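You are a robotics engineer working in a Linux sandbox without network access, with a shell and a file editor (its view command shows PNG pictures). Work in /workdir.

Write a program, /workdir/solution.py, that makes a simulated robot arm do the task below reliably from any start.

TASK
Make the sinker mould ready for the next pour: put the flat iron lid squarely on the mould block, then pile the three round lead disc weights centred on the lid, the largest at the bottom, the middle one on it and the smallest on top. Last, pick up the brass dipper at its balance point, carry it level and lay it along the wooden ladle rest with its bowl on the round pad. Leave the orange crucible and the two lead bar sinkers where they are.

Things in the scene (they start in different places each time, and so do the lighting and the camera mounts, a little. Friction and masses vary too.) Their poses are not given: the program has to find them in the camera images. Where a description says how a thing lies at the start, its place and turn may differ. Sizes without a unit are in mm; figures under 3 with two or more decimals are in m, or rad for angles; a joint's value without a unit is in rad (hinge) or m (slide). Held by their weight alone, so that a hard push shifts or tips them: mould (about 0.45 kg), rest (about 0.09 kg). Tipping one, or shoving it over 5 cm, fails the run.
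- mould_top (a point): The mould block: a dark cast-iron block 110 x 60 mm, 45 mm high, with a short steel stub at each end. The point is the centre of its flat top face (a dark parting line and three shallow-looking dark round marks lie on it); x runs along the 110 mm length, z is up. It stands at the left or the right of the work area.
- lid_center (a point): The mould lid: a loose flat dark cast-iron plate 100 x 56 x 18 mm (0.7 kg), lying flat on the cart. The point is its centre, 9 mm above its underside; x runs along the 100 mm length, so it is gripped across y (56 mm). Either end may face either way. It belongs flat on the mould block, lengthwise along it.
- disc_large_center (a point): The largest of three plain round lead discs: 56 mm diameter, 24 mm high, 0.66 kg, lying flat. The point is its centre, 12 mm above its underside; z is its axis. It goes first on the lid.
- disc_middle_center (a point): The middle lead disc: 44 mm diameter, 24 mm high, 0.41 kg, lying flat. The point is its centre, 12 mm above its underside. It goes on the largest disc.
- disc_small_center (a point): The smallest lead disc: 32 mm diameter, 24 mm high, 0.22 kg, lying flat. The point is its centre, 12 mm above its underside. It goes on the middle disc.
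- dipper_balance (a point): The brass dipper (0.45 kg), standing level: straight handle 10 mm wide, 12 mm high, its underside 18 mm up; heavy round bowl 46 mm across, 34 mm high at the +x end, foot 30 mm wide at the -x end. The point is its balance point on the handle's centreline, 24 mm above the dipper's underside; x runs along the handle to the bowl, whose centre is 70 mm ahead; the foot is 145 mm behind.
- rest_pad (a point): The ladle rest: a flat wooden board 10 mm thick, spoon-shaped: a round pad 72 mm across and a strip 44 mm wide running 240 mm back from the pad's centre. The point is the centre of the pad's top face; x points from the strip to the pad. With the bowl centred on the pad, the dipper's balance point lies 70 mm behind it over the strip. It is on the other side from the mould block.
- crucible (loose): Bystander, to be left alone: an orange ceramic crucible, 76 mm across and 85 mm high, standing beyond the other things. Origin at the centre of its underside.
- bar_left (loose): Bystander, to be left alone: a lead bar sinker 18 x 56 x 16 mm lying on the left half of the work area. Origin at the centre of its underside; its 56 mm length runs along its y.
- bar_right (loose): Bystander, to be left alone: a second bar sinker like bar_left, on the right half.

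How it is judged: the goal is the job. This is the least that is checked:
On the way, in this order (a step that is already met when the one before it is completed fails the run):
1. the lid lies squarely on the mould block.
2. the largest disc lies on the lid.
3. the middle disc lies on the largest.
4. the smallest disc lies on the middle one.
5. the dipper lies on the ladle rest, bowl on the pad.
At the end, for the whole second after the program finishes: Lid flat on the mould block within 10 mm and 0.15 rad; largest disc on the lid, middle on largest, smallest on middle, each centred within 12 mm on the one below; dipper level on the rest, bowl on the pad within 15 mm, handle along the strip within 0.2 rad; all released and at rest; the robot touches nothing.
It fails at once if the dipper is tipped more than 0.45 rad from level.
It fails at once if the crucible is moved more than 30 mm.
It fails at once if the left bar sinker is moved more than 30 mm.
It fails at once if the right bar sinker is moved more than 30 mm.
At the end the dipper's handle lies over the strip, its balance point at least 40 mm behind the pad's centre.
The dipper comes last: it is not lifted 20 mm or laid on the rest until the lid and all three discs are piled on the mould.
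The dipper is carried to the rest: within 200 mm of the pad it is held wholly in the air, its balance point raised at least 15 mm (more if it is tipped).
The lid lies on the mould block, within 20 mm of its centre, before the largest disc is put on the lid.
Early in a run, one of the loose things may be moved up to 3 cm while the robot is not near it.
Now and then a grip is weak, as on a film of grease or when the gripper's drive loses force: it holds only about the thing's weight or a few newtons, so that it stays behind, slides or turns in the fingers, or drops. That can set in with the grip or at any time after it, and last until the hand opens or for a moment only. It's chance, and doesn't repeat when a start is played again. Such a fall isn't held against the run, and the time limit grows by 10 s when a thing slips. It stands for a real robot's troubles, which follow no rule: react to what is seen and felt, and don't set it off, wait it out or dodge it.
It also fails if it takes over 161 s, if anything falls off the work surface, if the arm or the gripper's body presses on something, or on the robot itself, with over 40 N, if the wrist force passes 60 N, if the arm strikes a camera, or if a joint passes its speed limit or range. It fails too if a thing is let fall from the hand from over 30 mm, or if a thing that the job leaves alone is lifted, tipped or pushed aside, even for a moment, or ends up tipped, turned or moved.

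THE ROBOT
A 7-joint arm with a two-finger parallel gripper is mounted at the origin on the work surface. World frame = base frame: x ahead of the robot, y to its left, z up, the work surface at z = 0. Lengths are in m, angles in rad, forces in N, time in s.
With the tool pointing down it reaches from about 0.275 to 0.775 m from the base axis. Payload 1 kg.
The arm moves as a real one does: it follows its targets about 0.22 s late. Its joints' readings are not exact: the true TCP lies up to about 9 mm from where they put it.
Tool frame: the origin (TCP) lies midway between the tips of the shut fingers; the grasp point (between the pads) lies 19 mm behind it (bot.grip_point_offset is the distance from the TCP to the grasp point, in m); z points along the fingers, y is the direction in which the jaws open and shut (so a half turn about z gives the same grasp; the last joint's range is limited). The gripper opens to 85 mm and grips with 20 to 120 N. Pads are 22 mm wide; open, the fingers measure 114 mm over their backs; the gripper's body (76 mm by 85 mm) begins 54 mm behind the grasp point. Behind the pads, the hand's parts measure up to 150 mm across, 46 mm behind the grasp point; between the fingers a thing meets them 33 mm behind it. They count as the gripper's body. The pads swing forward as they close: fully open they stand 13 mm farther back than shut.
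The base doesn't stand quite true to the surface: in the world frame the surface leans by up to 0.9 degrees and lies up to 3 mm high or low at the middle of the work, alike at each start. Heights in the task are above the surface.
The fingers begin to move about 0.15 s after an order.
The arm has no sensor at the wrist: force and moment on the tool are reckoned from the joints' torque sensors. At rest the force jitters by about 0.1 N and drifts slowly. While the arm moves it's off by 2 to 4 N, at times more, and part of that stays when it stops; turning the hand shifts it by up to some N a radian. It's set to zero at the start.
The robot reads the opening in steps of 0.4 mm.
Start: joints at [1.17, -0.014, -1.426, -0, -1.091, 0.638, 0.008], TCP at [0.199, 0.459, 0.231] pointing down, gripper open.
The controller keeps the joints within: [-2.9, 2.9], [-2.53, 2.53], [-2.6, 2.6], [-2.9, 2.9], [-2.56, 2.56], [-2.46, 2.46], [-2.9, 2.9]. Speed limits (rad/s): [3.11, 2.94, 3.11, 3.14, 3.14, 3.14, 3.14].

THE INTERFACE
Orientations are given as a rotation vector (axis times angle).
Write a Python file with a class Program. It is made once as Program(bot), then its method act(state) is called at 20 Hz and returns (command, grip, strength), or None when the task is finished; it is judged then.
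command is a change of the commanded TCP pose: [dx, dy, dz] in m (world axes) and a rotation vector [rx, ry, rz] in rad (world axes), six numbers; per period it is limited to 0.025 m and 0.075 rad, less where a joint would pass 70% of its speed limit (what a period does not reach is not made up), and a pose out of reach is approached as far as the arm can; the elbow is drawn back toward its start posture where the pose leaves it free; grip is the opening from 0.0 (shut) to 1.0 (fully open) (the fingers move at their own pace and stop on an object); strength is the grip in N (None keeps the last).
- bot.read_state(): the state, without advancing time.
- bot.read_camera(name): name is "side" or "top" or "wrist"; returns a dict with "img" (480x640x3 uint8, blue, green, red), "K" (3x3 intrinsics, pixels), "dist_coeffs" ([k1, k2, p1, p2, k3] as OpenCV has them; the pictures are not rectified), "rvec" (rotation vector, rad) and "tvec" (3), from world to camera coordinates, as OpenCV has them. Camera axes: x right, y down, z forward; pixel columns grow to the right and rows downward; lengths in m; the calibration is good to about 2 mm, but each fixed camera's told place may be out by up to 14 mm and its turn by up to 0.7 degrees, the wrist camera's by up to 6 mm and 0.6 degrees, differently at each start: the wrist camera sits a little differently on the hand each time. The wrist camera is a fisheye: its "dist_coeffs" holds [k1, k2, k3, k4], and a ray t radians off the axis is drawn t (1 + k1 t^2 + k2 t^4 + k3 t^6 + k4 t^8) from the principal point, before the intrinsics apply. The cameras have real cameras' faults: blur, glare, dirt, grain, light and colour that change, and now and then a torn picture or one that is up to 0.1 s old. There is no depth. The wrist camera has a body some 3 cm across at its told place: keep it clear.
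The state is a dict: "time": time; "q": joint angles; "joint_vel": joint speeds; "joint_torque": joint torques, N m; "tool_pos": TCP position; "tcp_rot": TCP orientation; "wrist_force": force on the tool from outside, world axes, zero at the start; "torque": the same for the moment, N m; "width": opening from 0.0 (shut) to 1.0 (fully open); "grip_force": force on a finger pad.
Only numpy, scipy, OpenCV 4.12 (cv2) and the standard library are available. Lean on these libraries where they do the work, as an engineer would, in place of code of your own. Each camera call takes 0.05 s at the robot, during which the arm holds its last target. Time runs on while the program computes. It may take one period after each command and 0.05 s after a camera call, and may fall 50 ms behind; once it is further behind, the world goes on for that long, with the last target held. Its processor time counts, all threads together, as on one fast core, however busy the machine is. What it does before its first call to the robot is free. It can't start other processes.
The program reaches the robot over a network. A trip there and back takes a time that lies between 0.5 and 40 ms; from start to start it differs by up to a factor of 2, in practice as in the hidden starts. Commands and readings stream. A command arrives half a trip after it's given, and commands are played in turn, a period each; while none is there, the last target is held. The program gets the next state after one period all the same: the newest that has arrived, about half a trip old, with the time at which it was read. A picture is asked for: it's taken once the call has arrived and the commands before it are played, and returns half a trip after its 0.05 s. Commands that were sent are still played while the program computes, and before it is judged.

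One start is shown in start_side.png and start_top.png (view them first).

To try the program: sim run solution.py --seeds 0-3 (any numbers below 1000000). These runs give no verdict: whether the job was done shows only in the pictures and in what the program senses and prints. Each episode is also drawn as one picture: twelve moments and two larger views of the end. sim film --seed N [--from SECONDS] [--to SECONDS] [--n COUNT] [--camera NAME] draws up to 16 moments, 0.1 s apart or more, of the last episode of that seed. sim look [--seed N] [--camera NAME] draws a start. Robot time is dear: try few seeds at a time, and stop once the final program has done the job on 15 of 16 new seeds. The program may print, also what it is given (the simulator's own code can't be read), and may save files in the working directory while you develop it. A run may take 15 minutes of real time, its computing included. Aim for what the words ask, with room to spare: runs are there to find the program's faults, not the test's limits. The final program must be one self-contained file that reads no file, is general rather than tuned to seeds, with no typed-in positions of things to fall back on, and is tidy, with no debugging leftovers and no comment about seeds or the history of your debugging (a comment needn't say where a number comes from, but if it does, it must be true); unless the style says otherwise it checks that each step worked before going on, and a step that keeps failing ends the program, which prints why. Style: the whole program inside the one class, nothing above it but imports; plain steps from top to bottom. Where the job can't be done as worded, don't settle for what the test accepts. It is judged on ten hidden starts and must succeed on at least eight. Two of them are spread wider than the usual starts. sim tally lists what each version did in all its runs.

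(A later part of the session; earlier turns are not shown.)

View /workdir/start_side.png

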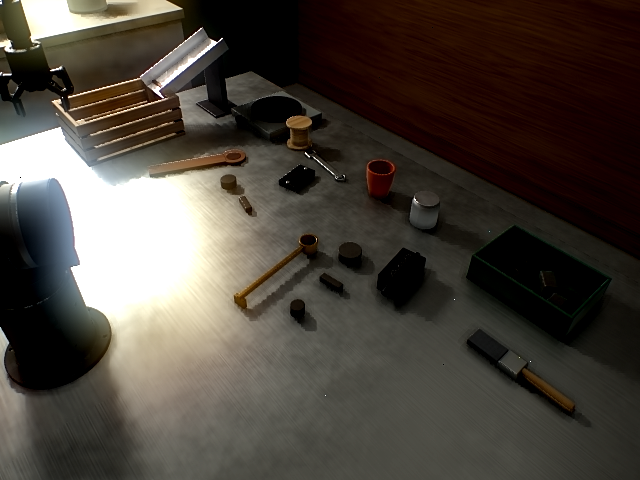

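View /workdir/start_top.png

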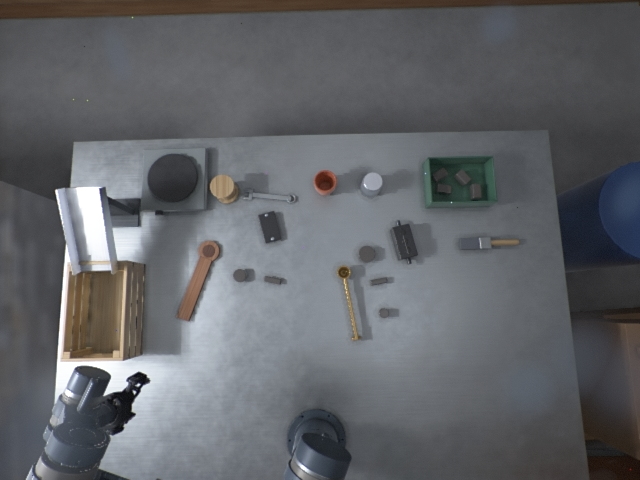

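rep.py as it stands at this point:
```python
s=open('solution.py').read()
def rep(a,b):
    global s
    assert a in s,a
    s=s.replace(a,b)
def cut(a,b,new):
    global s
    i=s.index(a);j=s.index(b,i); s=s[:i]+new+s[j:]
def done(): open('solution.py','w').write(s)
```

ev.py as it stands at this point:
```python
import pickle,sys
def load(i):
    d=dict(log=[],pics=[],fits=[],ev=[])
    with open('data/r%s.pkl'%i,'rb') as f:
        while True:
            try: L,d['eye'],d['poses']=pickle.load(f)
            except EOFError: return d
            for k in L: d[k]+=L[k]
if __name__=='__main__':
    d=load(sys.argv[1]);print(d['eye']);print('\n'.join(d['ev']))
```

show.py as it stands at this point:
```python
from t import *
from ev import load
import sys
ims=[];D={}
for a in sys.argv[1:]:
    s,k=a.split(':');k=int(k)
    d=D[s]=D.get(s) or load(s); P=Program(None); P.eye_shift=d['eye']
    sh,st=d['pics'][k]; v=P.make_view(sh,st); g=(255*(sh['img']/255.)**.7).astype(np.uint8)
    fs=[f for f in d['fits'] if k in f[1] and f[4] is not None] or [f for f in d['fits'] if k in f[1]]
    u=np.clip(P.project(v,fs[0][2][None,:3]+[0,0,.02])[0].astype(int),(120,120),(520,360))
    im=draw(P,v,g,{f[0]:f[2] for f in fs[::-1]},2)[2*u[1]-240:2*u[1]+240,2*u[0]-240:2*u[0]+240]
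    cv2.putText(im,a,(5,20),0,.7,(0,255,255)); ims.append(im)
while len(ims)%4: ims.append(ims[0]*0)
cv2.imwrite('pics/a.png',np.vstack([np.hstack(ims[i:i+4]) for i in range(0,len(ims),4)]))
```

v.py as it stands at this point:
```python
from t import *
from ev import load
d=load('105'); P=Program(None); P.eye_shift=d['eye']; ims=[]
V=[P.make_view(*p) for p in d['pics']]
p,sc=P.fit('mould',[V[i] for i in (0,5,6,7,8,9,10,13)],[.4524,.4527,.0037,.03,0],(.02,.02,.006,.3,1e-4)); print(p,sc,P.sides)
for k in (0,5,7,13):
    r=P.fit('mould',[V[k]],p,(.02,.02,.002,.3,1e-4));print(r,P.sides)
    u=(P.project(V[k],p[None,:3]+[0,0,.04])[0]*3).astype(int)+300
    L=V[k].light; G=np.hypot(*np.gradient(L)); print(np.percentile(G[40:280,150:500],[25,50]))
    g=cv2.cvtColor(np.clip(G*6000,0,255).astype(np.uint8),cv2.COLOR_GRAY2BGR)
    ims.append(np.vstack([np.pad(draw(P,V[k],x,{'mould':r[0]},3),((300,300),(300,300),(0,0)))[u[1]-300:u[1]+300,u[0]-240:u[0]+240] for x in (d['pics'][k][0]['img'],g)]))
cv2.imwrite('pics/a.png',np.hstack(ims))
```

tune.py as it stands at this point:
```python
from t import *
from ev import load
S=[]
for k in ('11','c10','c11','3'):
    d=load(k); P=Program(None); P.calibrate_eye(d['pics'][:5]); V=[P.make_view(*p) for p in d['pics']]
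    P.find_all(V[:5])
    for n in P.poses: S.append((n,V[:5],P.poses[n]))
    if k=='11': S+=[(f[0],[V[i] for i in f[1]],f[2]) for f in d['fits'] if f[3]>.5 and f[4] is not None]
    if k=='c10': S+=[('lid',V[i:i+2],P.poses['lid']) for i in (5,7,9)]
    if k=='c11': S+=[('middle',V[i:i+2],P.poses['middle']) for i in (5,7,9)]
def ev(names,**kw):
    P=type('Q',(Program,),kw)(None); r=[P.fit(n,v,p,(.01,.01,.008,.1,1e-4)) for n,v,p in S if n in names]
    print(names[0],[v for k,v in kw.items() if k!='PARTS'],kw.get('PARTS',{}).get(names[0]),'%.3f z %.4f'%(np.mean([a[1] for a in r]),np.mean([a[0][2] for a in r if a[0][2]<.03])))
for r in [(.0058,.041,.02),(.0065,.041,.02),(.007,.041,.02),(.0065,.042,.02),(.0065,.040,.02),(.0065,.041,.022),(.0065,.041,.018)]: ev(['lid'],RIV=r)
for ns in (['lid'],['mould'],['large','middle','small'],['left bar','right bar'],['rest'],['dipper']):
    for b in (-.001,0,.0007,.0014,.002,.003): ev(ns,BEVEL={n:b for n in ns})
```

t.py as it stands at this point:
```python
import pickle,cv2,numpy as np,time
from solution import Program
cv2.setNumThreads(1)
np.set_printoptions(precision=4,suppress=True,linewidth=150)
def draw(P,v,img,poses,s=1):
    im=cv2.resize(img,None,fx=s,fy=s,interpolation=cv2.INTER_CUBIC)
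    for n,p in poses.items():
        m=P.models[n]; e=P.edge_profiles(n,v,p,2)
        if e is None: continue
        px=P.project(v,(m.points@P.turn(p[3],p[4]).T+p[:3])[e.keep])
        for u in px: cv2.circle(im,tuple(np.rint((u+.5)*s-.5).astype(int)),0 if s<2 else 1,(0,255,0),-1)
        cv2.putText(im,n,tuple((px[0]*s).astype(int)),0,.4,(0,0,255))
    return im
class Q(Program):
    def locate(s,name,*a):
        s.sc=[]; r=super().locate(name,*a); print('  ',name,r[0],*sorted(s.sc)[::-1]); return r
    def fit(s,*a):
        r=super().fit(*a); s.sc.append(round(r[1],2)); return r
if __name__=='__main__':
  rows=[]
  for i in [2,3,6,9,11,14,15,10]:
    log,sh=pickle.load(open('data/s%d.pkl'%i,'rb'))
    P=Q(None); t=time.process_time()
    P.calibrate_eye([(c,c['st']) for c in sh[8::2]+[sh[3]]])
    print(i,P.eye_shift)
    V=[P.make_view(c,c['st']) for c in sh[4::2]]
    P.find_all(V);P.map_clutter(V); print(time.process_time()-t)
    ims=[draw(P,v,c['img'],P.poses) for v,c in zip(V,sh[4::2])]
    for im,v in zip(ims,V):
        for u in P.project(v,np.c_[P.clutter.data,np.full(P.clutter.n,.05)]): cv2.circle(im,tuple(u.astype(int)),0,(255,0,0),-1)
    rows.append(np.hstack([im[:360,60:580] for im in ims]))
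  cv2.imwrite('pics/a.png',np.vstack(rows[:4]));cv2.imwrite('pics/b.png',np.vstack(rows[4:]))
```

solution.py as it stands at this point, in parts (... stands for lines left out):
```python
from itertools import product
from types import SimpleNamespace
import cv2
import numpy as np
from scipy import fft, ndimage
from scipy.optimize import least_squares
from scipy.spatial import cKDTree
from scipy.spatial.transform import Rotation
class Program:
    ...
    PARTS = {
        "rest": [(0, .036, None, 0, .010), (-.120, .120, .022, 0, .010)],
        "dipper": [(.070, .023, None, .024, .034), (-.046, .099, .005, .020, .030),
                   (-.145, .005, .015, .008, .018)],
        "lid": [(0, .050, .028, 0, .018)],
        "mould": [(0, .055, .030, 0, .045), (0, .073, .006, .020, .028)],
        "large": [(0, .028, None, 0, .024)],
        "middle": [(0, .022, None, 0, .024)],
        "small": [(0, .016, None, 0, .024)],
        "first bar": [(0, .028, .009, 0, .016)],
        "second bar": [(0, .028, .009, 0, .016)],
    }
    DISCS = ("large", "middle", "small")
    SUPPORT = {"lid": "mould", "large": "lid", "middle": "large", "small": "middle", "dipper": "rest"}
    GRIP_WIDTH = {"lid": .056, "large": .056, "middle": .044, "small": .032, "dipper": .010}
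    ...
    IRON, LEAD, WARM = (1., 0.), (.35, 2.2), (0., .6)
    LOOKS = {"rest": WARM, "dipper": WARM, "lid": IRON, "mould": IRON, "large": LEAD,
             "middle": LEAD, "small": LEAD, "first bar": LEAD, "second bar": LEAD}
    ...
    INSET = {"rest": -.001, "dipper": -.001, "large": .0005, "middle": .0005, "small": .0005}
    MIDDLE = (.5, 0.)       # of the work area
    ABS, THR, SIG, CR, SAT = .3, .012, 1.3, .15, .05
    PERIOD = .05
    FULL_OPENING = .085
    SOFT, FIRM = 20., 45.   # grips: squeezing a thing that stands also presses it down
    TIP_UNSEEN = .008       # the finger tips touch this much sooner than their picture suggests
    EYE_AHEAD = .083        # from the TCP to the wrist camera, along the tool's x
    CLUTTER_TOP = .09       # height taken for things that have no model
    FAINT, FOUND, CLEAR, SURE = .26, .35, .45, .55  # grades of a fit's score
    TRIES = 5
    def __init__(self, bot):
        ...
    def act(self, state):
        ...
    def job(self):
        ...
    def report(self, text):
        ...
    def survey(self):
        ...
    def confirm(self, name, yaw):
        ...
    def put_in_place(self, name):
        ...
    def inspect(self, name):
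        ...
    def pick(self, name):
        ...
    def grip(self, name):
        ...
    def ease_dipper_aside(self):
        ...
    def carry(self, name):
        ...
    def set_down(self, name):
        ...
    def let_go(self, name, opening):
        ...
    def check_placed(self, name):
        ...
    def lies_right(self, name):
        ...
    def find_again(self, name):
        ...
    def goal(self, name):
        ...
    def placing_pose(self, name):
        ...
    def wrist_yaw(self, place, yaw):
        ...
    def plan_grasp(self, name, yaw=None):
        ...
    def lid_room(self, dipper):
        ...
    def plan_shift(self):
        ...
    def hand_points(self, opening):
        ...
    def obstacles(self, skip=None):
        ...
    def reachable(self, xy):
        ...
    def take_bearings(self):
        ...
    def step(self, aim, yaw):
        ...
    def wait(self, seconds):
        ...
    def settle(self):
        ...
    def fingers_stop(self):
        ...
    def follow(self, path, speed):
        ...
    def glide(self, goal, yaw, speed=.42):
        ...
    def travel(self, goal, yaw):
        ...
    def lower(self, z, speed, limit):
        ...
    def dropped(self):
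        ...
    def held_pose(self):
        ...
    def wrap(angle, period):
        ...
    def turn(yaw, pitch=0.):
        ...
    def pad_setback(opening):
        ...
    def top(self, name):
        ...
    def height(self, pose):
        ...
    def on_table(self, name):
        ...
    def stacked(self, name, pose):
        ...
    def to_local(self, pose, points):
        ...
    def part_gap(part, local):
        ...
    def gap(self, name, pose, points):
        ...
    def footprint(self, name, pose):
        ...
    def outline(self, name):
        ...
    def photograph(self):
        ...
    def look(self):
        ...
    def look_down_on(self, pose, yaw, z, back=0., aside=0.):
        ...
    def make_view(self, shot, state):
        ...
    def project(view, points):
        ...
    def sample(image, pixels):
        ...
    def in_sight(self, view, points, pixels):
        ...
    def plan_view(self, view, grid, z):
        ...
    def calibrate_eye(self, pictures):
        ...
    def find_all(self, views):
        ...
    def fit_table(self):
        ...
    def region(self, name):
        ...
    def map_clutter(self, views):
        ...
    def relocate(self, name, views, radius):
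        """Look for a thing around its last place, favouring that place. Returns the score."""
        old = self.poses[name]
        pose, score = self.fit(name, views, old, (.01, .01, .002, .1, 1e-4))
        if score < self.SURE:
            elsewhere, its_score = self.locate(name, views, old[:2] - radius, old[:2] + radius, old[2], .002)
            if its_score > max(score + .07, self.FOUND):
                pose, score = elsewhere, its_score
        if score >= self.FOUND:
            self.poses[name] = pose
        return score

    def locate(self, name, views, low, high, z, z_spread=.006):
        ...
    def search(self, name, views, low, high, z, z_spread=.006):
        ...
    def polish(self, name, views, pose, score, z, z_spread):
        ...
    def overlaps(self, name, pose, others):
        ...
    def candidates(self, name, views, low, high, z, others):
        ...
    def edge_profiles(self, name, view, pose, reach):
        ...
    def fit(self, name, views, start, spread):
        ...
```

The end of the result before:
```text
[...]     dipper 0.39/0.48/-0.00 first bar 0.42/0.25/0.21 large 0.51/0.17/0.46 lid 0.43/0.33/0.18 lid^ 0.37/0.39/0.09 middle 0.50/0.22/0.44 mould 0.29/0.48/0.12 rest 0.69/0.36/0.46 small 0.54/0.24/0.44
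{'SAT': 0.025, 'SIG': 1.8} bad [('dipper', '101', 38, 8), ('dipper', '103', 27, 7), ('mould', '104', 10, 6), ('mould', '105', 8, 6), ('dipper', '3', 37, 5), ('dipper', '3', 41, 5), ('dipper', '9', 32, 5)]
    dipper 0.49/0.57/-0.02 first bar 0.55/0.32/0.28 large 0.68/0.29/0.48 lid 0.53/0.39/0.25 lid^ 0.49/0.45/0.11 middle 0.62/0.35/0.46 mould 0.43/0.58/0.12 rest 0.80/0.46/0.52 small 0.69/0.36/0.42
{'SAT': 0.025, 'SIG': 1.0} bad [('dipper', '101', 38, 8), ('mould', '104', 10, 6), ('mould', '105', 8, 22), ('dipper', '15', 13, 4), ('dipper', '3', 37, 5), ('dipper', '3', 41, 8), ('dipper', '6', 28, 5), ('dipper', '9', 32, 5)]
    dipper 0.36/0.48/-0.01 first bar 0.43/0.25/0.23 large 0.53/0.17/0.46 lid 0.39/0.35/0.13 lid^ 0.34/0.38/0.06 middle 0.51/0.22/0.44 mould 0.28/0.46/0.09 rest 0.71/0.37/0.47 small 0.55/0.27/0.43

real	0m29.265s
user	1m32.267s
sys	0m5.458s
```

```bash
cd /workdir; python3 - <<'E'
from rep import *
rep('''        old = self.poses[name]
        pose, score = self.fit(name, views, old, (.01, .01, .002, .1, 1e-4))''','''        old, z_spread = self.poses[name], .002 if len(views) > 1 else .0004  # one view says little of height
        pose, score = self.fit(name, views, old, (.01, .01, z_spread, .1, 1e-4))''')
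rep("old[2], .002)","old[2], z_spread)")
done()
E
export OMP_NUM_THREADS=1; python3 bench.py "" "ABS=.6,SIG=1.6,THR=.015" "ABS=.45,SIG=1.6,THR=.015" "ABS=1,SIG=1.6,THR=.015"; python3 ev.py 104 | grep mould;  python3 show.py 104:7 104:10 101:38 3:37 9:32 15:15 103:27 6:28
```

View /workdir/pics/a.png

```text
{} bad [('dipper', '101', 38, 6), ('dipper', '103', 27, 7), ('mould', '104', 10, 6), ('mould', '105', 8, 6), ('dipper', '15', 37, 4), ('dipper', '3', 37, 5), ('dipper', '3', 41, 6), ('dipper', '6', 28, 5)]
    dipper 0.42/0.51/-0.02 first bar 0.48/0.28/0.25 large 0.60/0.22/0.48 lid 0.45/0.38/0.15 lid^ 0.41/0.43/0.07 middle 0.56/0.23/0.50 mould 0.34/0.51/0.11 rest 0.75/0.42/0.47 small 0.62/0.31/0.45
{'ABS': 0.6, 'SIG': 1.6, 'THR': 0.015} bad [('dipper', '101', 38, 6), ('dipper', '103', 27, 6), ('mould', '104', 10, 6), ('mould', '105', 8, 6), ('dipper', '3', 37, 5), ('dipper', '3', 41, 5)]
    dipper 0.45/0.54/-0.00 first bar 0.49/0.29/0.25 large 0.61/0.23/0.47 lid 0.50/0.37/0.20 lid^ 0.47/0.47/0.06 middle 0.58/0.28/0.47 mould 0.49/0.56/0.17 rest 0.75/0.42/0.46 small 0.60/0.31/0.43
{'ABS': 0.45, 'SIG': 1.6, 'THR': 0.015} bad [('dipper', '101', 38, 6), ('dipper', '103', 27, 6), ('mould', '104', 10, 6), ('mould', '105', 8, 6), ('dipper', '3', 37, 5), ('dipper', '3', 41, 5)]
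    dipper 0.45/0.54/-0.00 first bar 0.49/0.28/0.25 large 0.61/0.23/0.47 lid 0.50/0.37/0.20 lid^ 0.46/0.48/0.10 middle 0.57/0.30/0.45 mould 0.39/0.55/0.13 rest 0.75/0.42/0.46 small 0.62/0.31/0.44
{'ABS': 1, 'SIG': 1.6, 'THR': 0.015} bad [('dipper', '101', 38, 6), ('dipper', '103', 27, 6), ('mould', '104', 10, 6), ('mould', '105', 8, 12), ('dipper', '3', 37, 5), ('dipper', '3', 41, 5)]
    dipper 0.45/0.54/-0.00 first bar 0.61/0.21/0.42 large 0.61/0.24/0.46 lid 0.50/0.38/0.19 lid^ 0.48/0.48/0.05 middle 0.64/0.29/0.46 mould 0.49/0.58/0.14 rest 0.75/0.42/0.46 small 0.59/0.32/0.38
9.27 locate mould [0, 1, 2, 3, 4] [ 0.6121  0.3517  0.0057 -0.3706] 0.62 [0.4, 0.29, 0.28]
22.59 fit mould [7] [ 0.6109  0.3532  0.0053 -0.3765] d [-0.0012  0.0015  0.0005 -0.0059] 0.64
31.74 fit mould [10] [ 0.6114  0.3544  0.0057 -0.3783] d [ 0.0005  0.0012  0.0005 -0.0018] 0.46
39.61 fit mould [12] [ 0.6107  0.3533  0.0055 -0.3781] d [-0.0007 -0.001  -0.0002  0.0002] 0.62
64.69 fit mould [20] [ 0.6109  0.3521  0.0055 -0.383 ] d [ 0.0002 -0.0013 -0.     -0.0049] 0.59
123.00 fit mould [35] [ 0.6114  0.3511  0.0055 -0.3787] d [ 0.0005 -0.001   0.0001  0.0043] 0.7
Traceback (most recent call last):
  File "/workdir/show.py", line 11, in <module>
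    im=draw(P,v,g,{f[0]:f[2] for f in fs[::-1]},2)[2*u[1]-240:2*u[1]+240,2*u[0]-240:2*u[0]+240]
       ~~~~^^^^^^^^^^^^^^^^^^^^^^^^^^^^^^^^^^^^^^^
  File "/workdir/t.py", line 8, in draw
    m=P.models[n]; e=P.edge_profiles(n,v,p,2)
      ~~~~~~~~^^^
KeyError: 'right bar'
```

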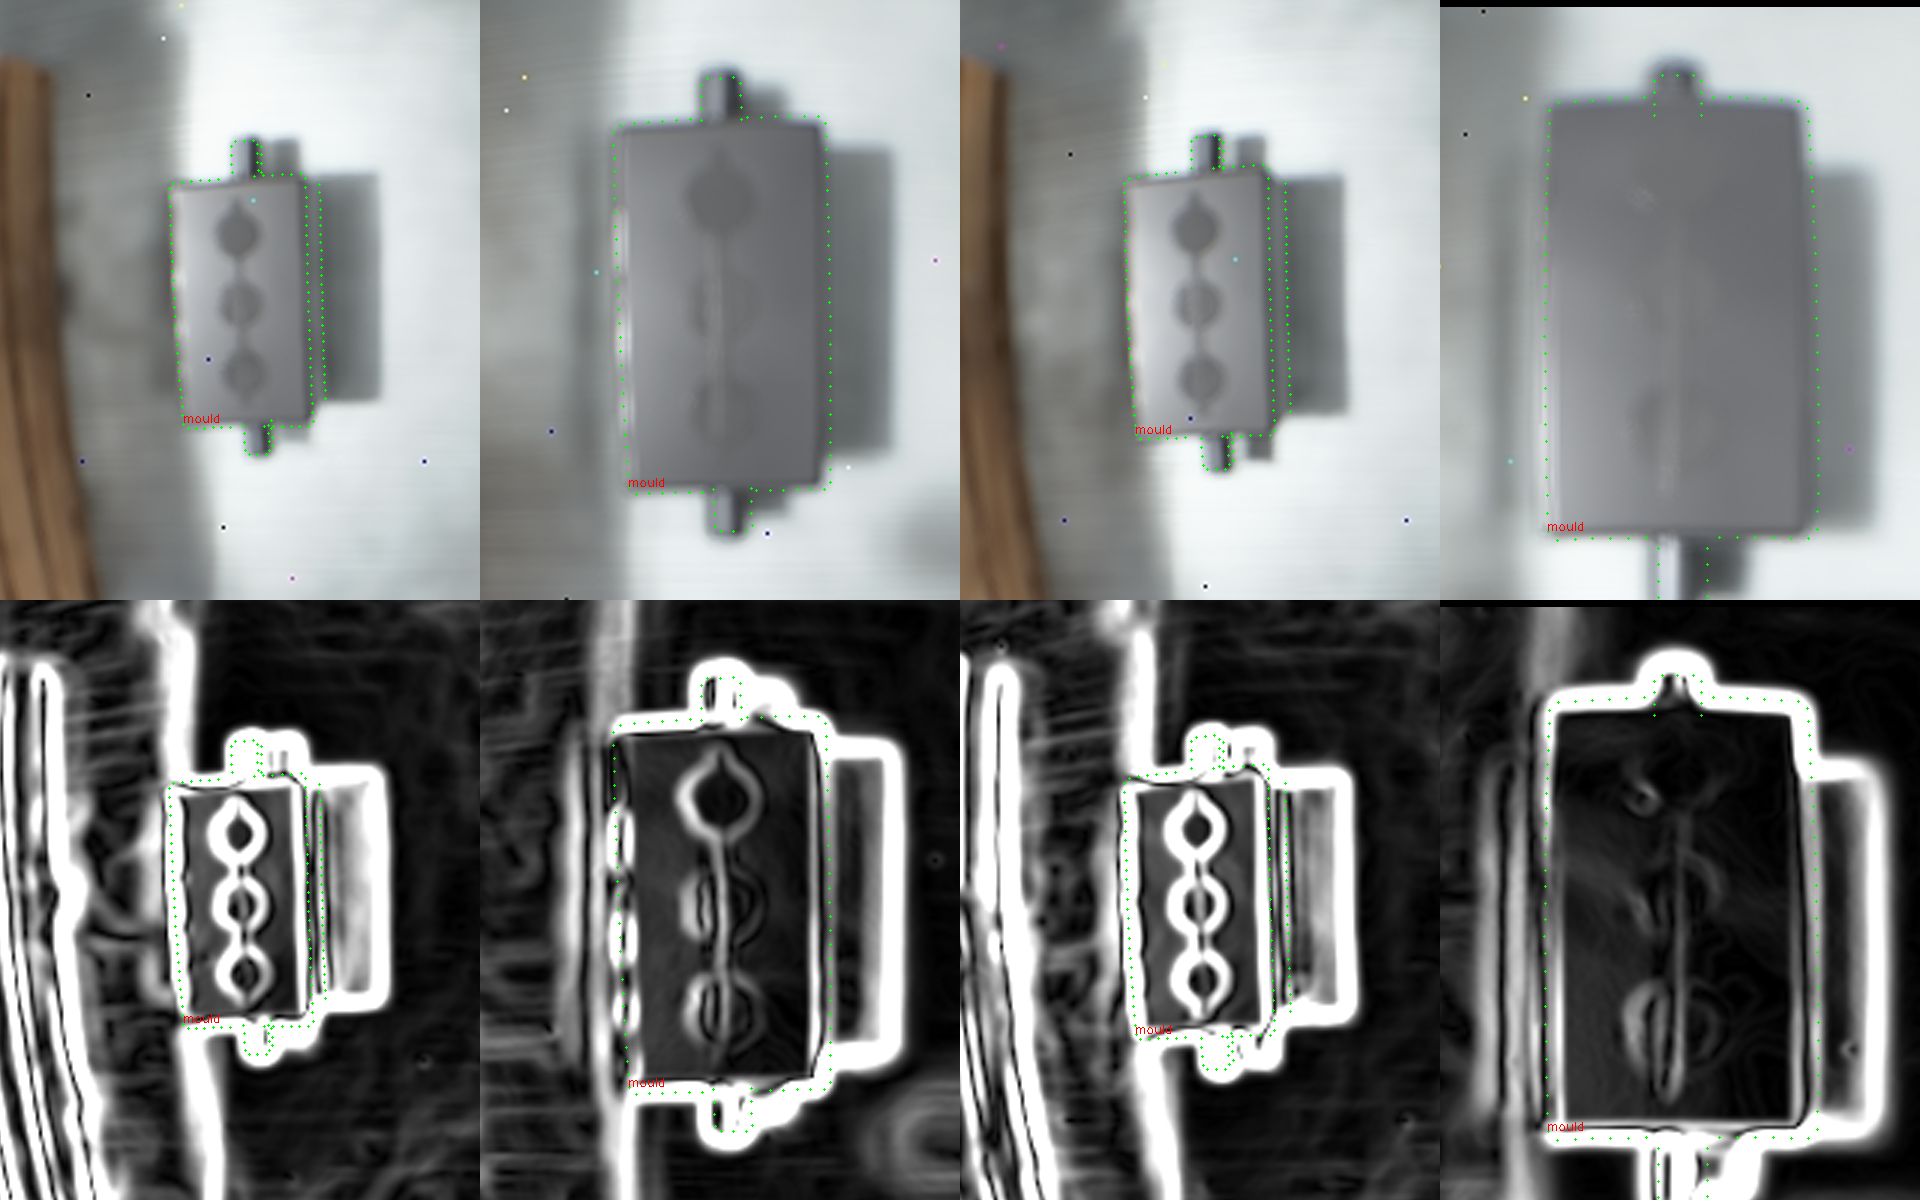

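```bash
cd /workdir; sed -i 's/    for n,p in poses.items():/    for n,p in poses.items():\n        n=n if n in P.models else "first bar"/' t.py
cat > v.py <<'E'
from t import *
from ev import load
ims=[]
for k,i in (('101',38),('103',27),('3',37),('6',28)):
    d=load(k); P=Program(None); P.eye_shift=d['eye']; P.floor=.002
    p=[f[2] for f in d['fits'] if f[0]=='dipper' and f[1]==[i,i+1]][0]; r=[]
    for j in (i,i+1):
        v=P.make_view(*d['pics'][j])
        u=(P.project(v,p[None,:3]+P.turn(p[3])@[.07,0,.03])[0]*5).astype(int)+300
        w=cv2.cvtColor(np.clip(v.warmth*150+30,0,255).astype(np.uint8),cv2.COLOR_GRAY2BGR)
        r+=[np.pad(draw(P,v,x,{'dipper':p},5),((300,300),(300,300),(0,0)))[u[1]-200:u[1]+240,u[0]-220:u[0]+220] for x in (d['pics'][j][0]['img'],w)]
    ims.append(np.hstack(r))
cv2.imwrite('pics/a.png',np.vstack(ims))
E
python3 v.py
```

View /workdir/pics/a.png

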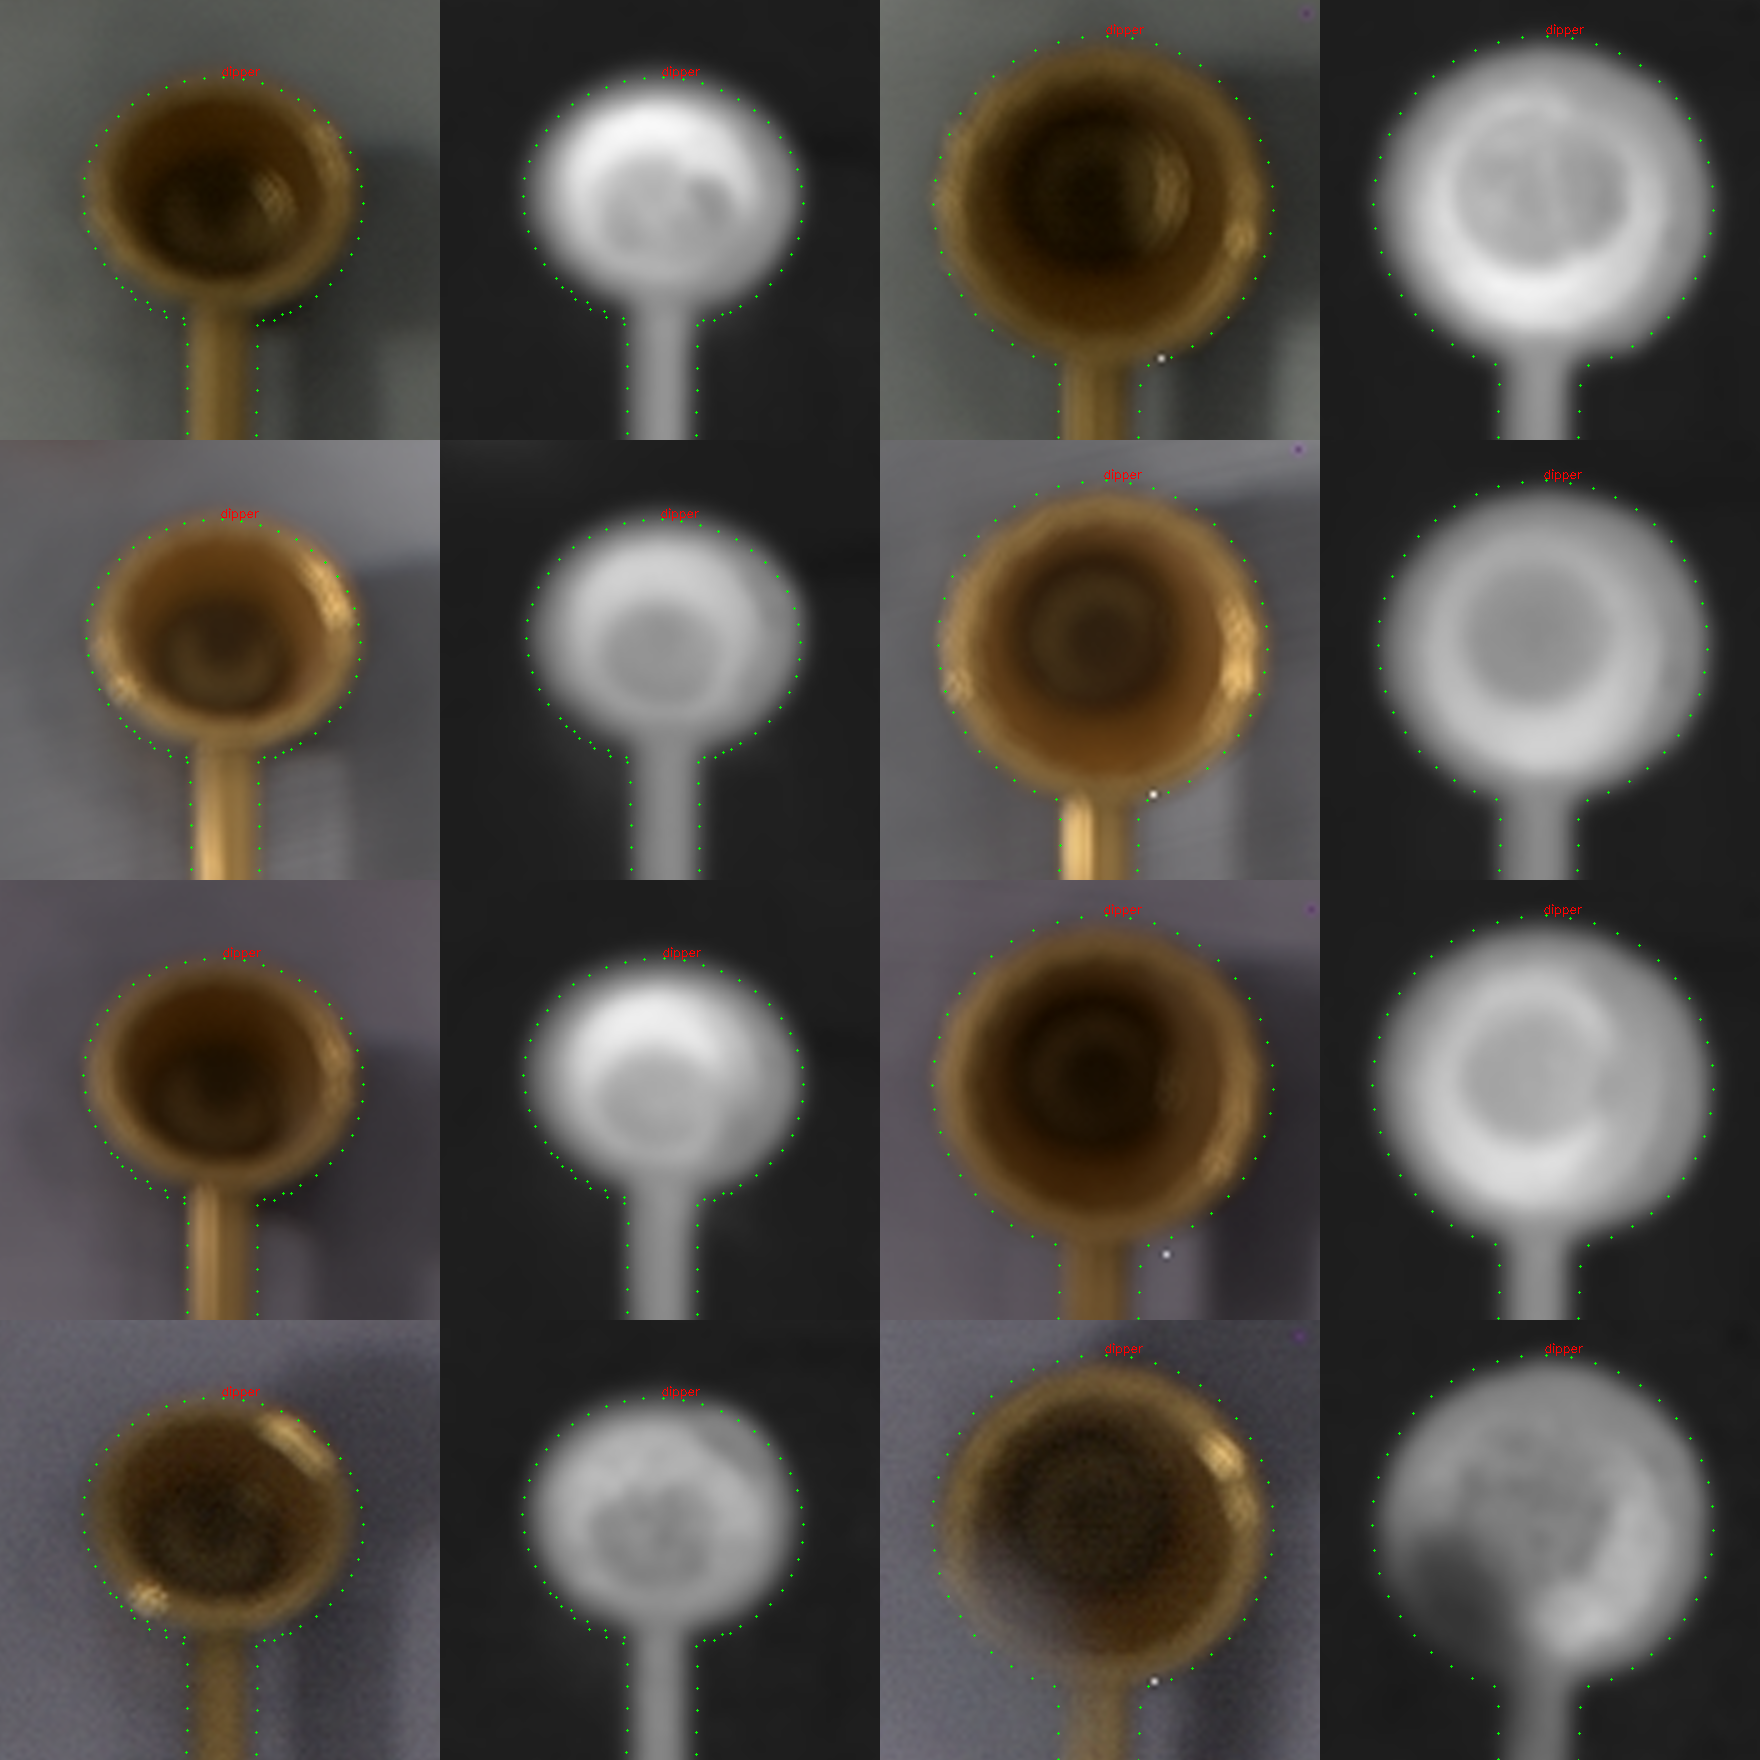

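```bash
cd /workdir; cat > tune.py <<'E'
from t import *
from ev import load
S=[]
for k in '2 3 6 9 14 15 100 101 102 103 104'.split():
    d=load(k); P=Program(None); P.eye_shift=d['eye']; V=[P.make_view(*p) for p in d['pics']]; P.find_all(V[:5])
    S+=[(f[0],[V[i] for i in f[1]],f[2],P.floor,P.slope) for f in d['fits'] if len(f[1])==2 and f[4] is not None and not P.stacked(f[0],f[2]) and f[3]>.4]
def ev(n,**kw):
    P=type('Q',(Program,),kw)(None); r=[]
    for m,v,p,P.floor,P.slope in S:
        if m==n: q,s=P.fit(n,v,p,(.01,.01,.008,.1,1e-4)); r.append((s,P.height(q)*1e3,(q-p)[:2]@P.turn(p[3])[:2,0]*1e3))
    r=np.array(r); print(n,kw.get('INSET'),kw.get('PARTS',{}).get(n),r.mean(0).round(2),r.std(0).round(2))
for n in ('lid','large','middle','small','rest','dipper'): ev(n)
for ins in (-.0005,0,.0005):
  for b,t in ((.024,.034),(.030,.034),(.031,.032)):
    for hb in (.02,.025):
      ev('dipper',INSET={'dipper':ins},PARTS=dict(Program.PARTS,dipper=[(.07,.023,None,b,t),(-.046,.099,.005,hb,.03),(-.145,.005,.015,.008,.018)]))
E
python3 tune.py
```

```text
lid None None [ 0.52  0.12 -0.  ] [0.06 1.84 0.01]
large None None [0.6  2.37 0.01] [0.04 1.87 0.02]
middle None None [0.64 2.12 0.01] [0.04 2.97 0.02]
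small None None [0.63 1.23 0.01] [0.07 2.58 0.02]
rest None None [ 0.86  0.77 -0.01] [0.03 3.91 0.03]
dipper None None [ 0.48 -0.68 -0.04] [0.03 1.47 0.05]
dipper {'dipper': -0.0005} [(0.07, 0.023, None, 0.024, 0.034), (-0.046, 0.099, 0.005, 0.02, 0.03), (-0.145, 0.005, 0.015, 0.008, 0.018)] [ 0.51 -0.12 -0.11] [0.02 1.42 0.12]
dipper {'dipper': -0.0005} [(0.07, 0.023, None, 0.024, 0.034), (-0.046, 0.099, 0.005, 0.025, 0.03), (-0.145, 0.005, 0.015, 0.008, 0.018)] [ 0.51 -0.12 -0.11] [0.02 1.42 0.12]
dipper {'dipper': -0.0005} [(0.07, 0.023, None, 0.03, 0.034), (-0.046, 0.099, 0.005, 0.02, 0.03), (-0.145, 0.005, 0.015, 0.008, 0.018)] [ 0.52  0.14 -0.03] [0.02 1.35 0.13]
dipper {'dipper': -0.0005} [(0.07, 0.023, None, 0.03, 0.034), (-0.046, 0.099, 0.005, 0.025, 0.03), (-0.145, 0.005, 0.015, 0.008, 0.018)] [ 0.52  0.14 -0.03] [0.02 1.35 0.13]
dipper {'dipper': -0.0005} [(0.07, 0.023, None, 0.031, 0.032), (-0.046, 0.099, 0.005, 0.02, 0.03), (-0.145, 0.005, 0.015, 0.008, 0.018)] [ 0.53  2.05 -0.08] [0.02 1.57 0.21]
dipper {'dipper': -0.0005} [(0.07, 0.023, None, 0.031, 0.032), (-0.046, 0.099, 0.005, 0.025, 0.03), (-0.145, 0.005, 0.015, 0.008, 0.018)] [ 0.53  2.05 -0.08] [0.02 1.57 0.21]
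dipper {'dipper': 0} [(0.07, 0.023, None, 0.024, 0.034), (-0.046, 0.099, 0.005, 0.02, 0.03), (-0.145, 0.005, 0.015, 0.008, 0.018)] [ 0.53  0.31 -0.12] [0.03 1.25 0.18]
dipper {'dipper': 0} [(0.07, 0.023, None, 0.024, 0.034), (-0.046, 0.099, 0.005, 0.025, 0.03), (-0.145, 0.005, 0.015, 0.008, 0.018)] [ 0.53  0.31 -0.12] [0.03 1.25 0.18]
dipper {'dipper': 0} [(0.07, 0.023, None, 0.03, 0.034), (-0.046, 0.099, 0.005, 0.02, 0.03), (-0.145, 0.005, 0.015, 0.008, 0.018)] [ 0.54  0.61 -0.04] [0.03 1.21 0.19]
dipper {'dipper': 0} [(0.07, 0.023, None, 0.03, 0.034), (-0.046, 0.099, 0.005, 0.025, 0.03), (-0.145, 0.005, 0.015, 0.008, 0.018)] [ 0.54  0.61 -0.04] [0.03 1.21 0.19]
dipper {'dipper': 0} [(0.07, 0.023, None, 0.031, 0.032), (-0.046, 0.099, 0.005, 0.02, 0.03), (-0.145, 0.005, 0.015, 0.008, 0.018)] [ 0.55  2.52 -0.02] [0.03 1.51 0.22]
dipper {'dipper': 0} [(0.07, 0.023, None, 0.031, 0.032), (-0.046, 0.099, 0.005, 0.025, 0.03), (-0.145, 0.005, 0.015, 0.008, 0.018)] [ 0.55  2.52 -0.02] [0.03 1.51 0.22]
dipper {'dipper': 0.0005} [(0.07, 0.023, None, 0.024, 0.034), (-0.046, 0.099, 0.005, 0.02, 0.03), (-0.145, 0.005, 0.015, 0.008, 0.018)] [ 0.54  0.82 -0.04] [0.03 0.89 0.22]
dipper {'dipper': 0.0005} [(0.07, 0.023, None, 0.024, 0.034), (-0.046, 0.099, 0.005, 0.025, 0.03), (-0.145, 0.005, 0.015, 0.008, 0.018)] [ 0.54  0.82 -0.04] [0.03 0.89 0.22]
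dipper {'dipper': 0.0005} [(0.07, 0.023, None, 0.03, 0.034), (-0.046, 0.099, 0.005, 0.02, 0.03), (-0.145, 0.005, 0.015, 0.008, 0.018)] [0.55 1.09 0.01] [0.03 0.99 0.23]
dipper {'dipper': 0.0005} [(0.07, 0.023, None, 0.03, 0.034), (-0.046, 0.099, 0.005, 0.025, 0.03), (-0.145, 0.005, 0.015, 0.008, 0.018)] [0.55 1.09 0.01] [0.03 0.99 0.23]
dipper {'dipper': 0.0005} [(0.07, 0.023, None, 0.031, 0.032), (-0.046, 0.099, 0.005, 0.02, 0.03), (-0.145, 0.005, 0.015, 0.008, 0.018)] [0.57 2.81 0.06] [0.04 1.34 0.25]
dipper {'dipper': 0.0005} [(0.07, 0.023, None, 0.031, 0.032), (-0.046, 0.099, 0.005, 0.025, 0.03), (-0.145, 0.005, 0.015, 0.008, 0.018)] [0.57 2.81 0.06] [0.04 1.34 0.25]
```

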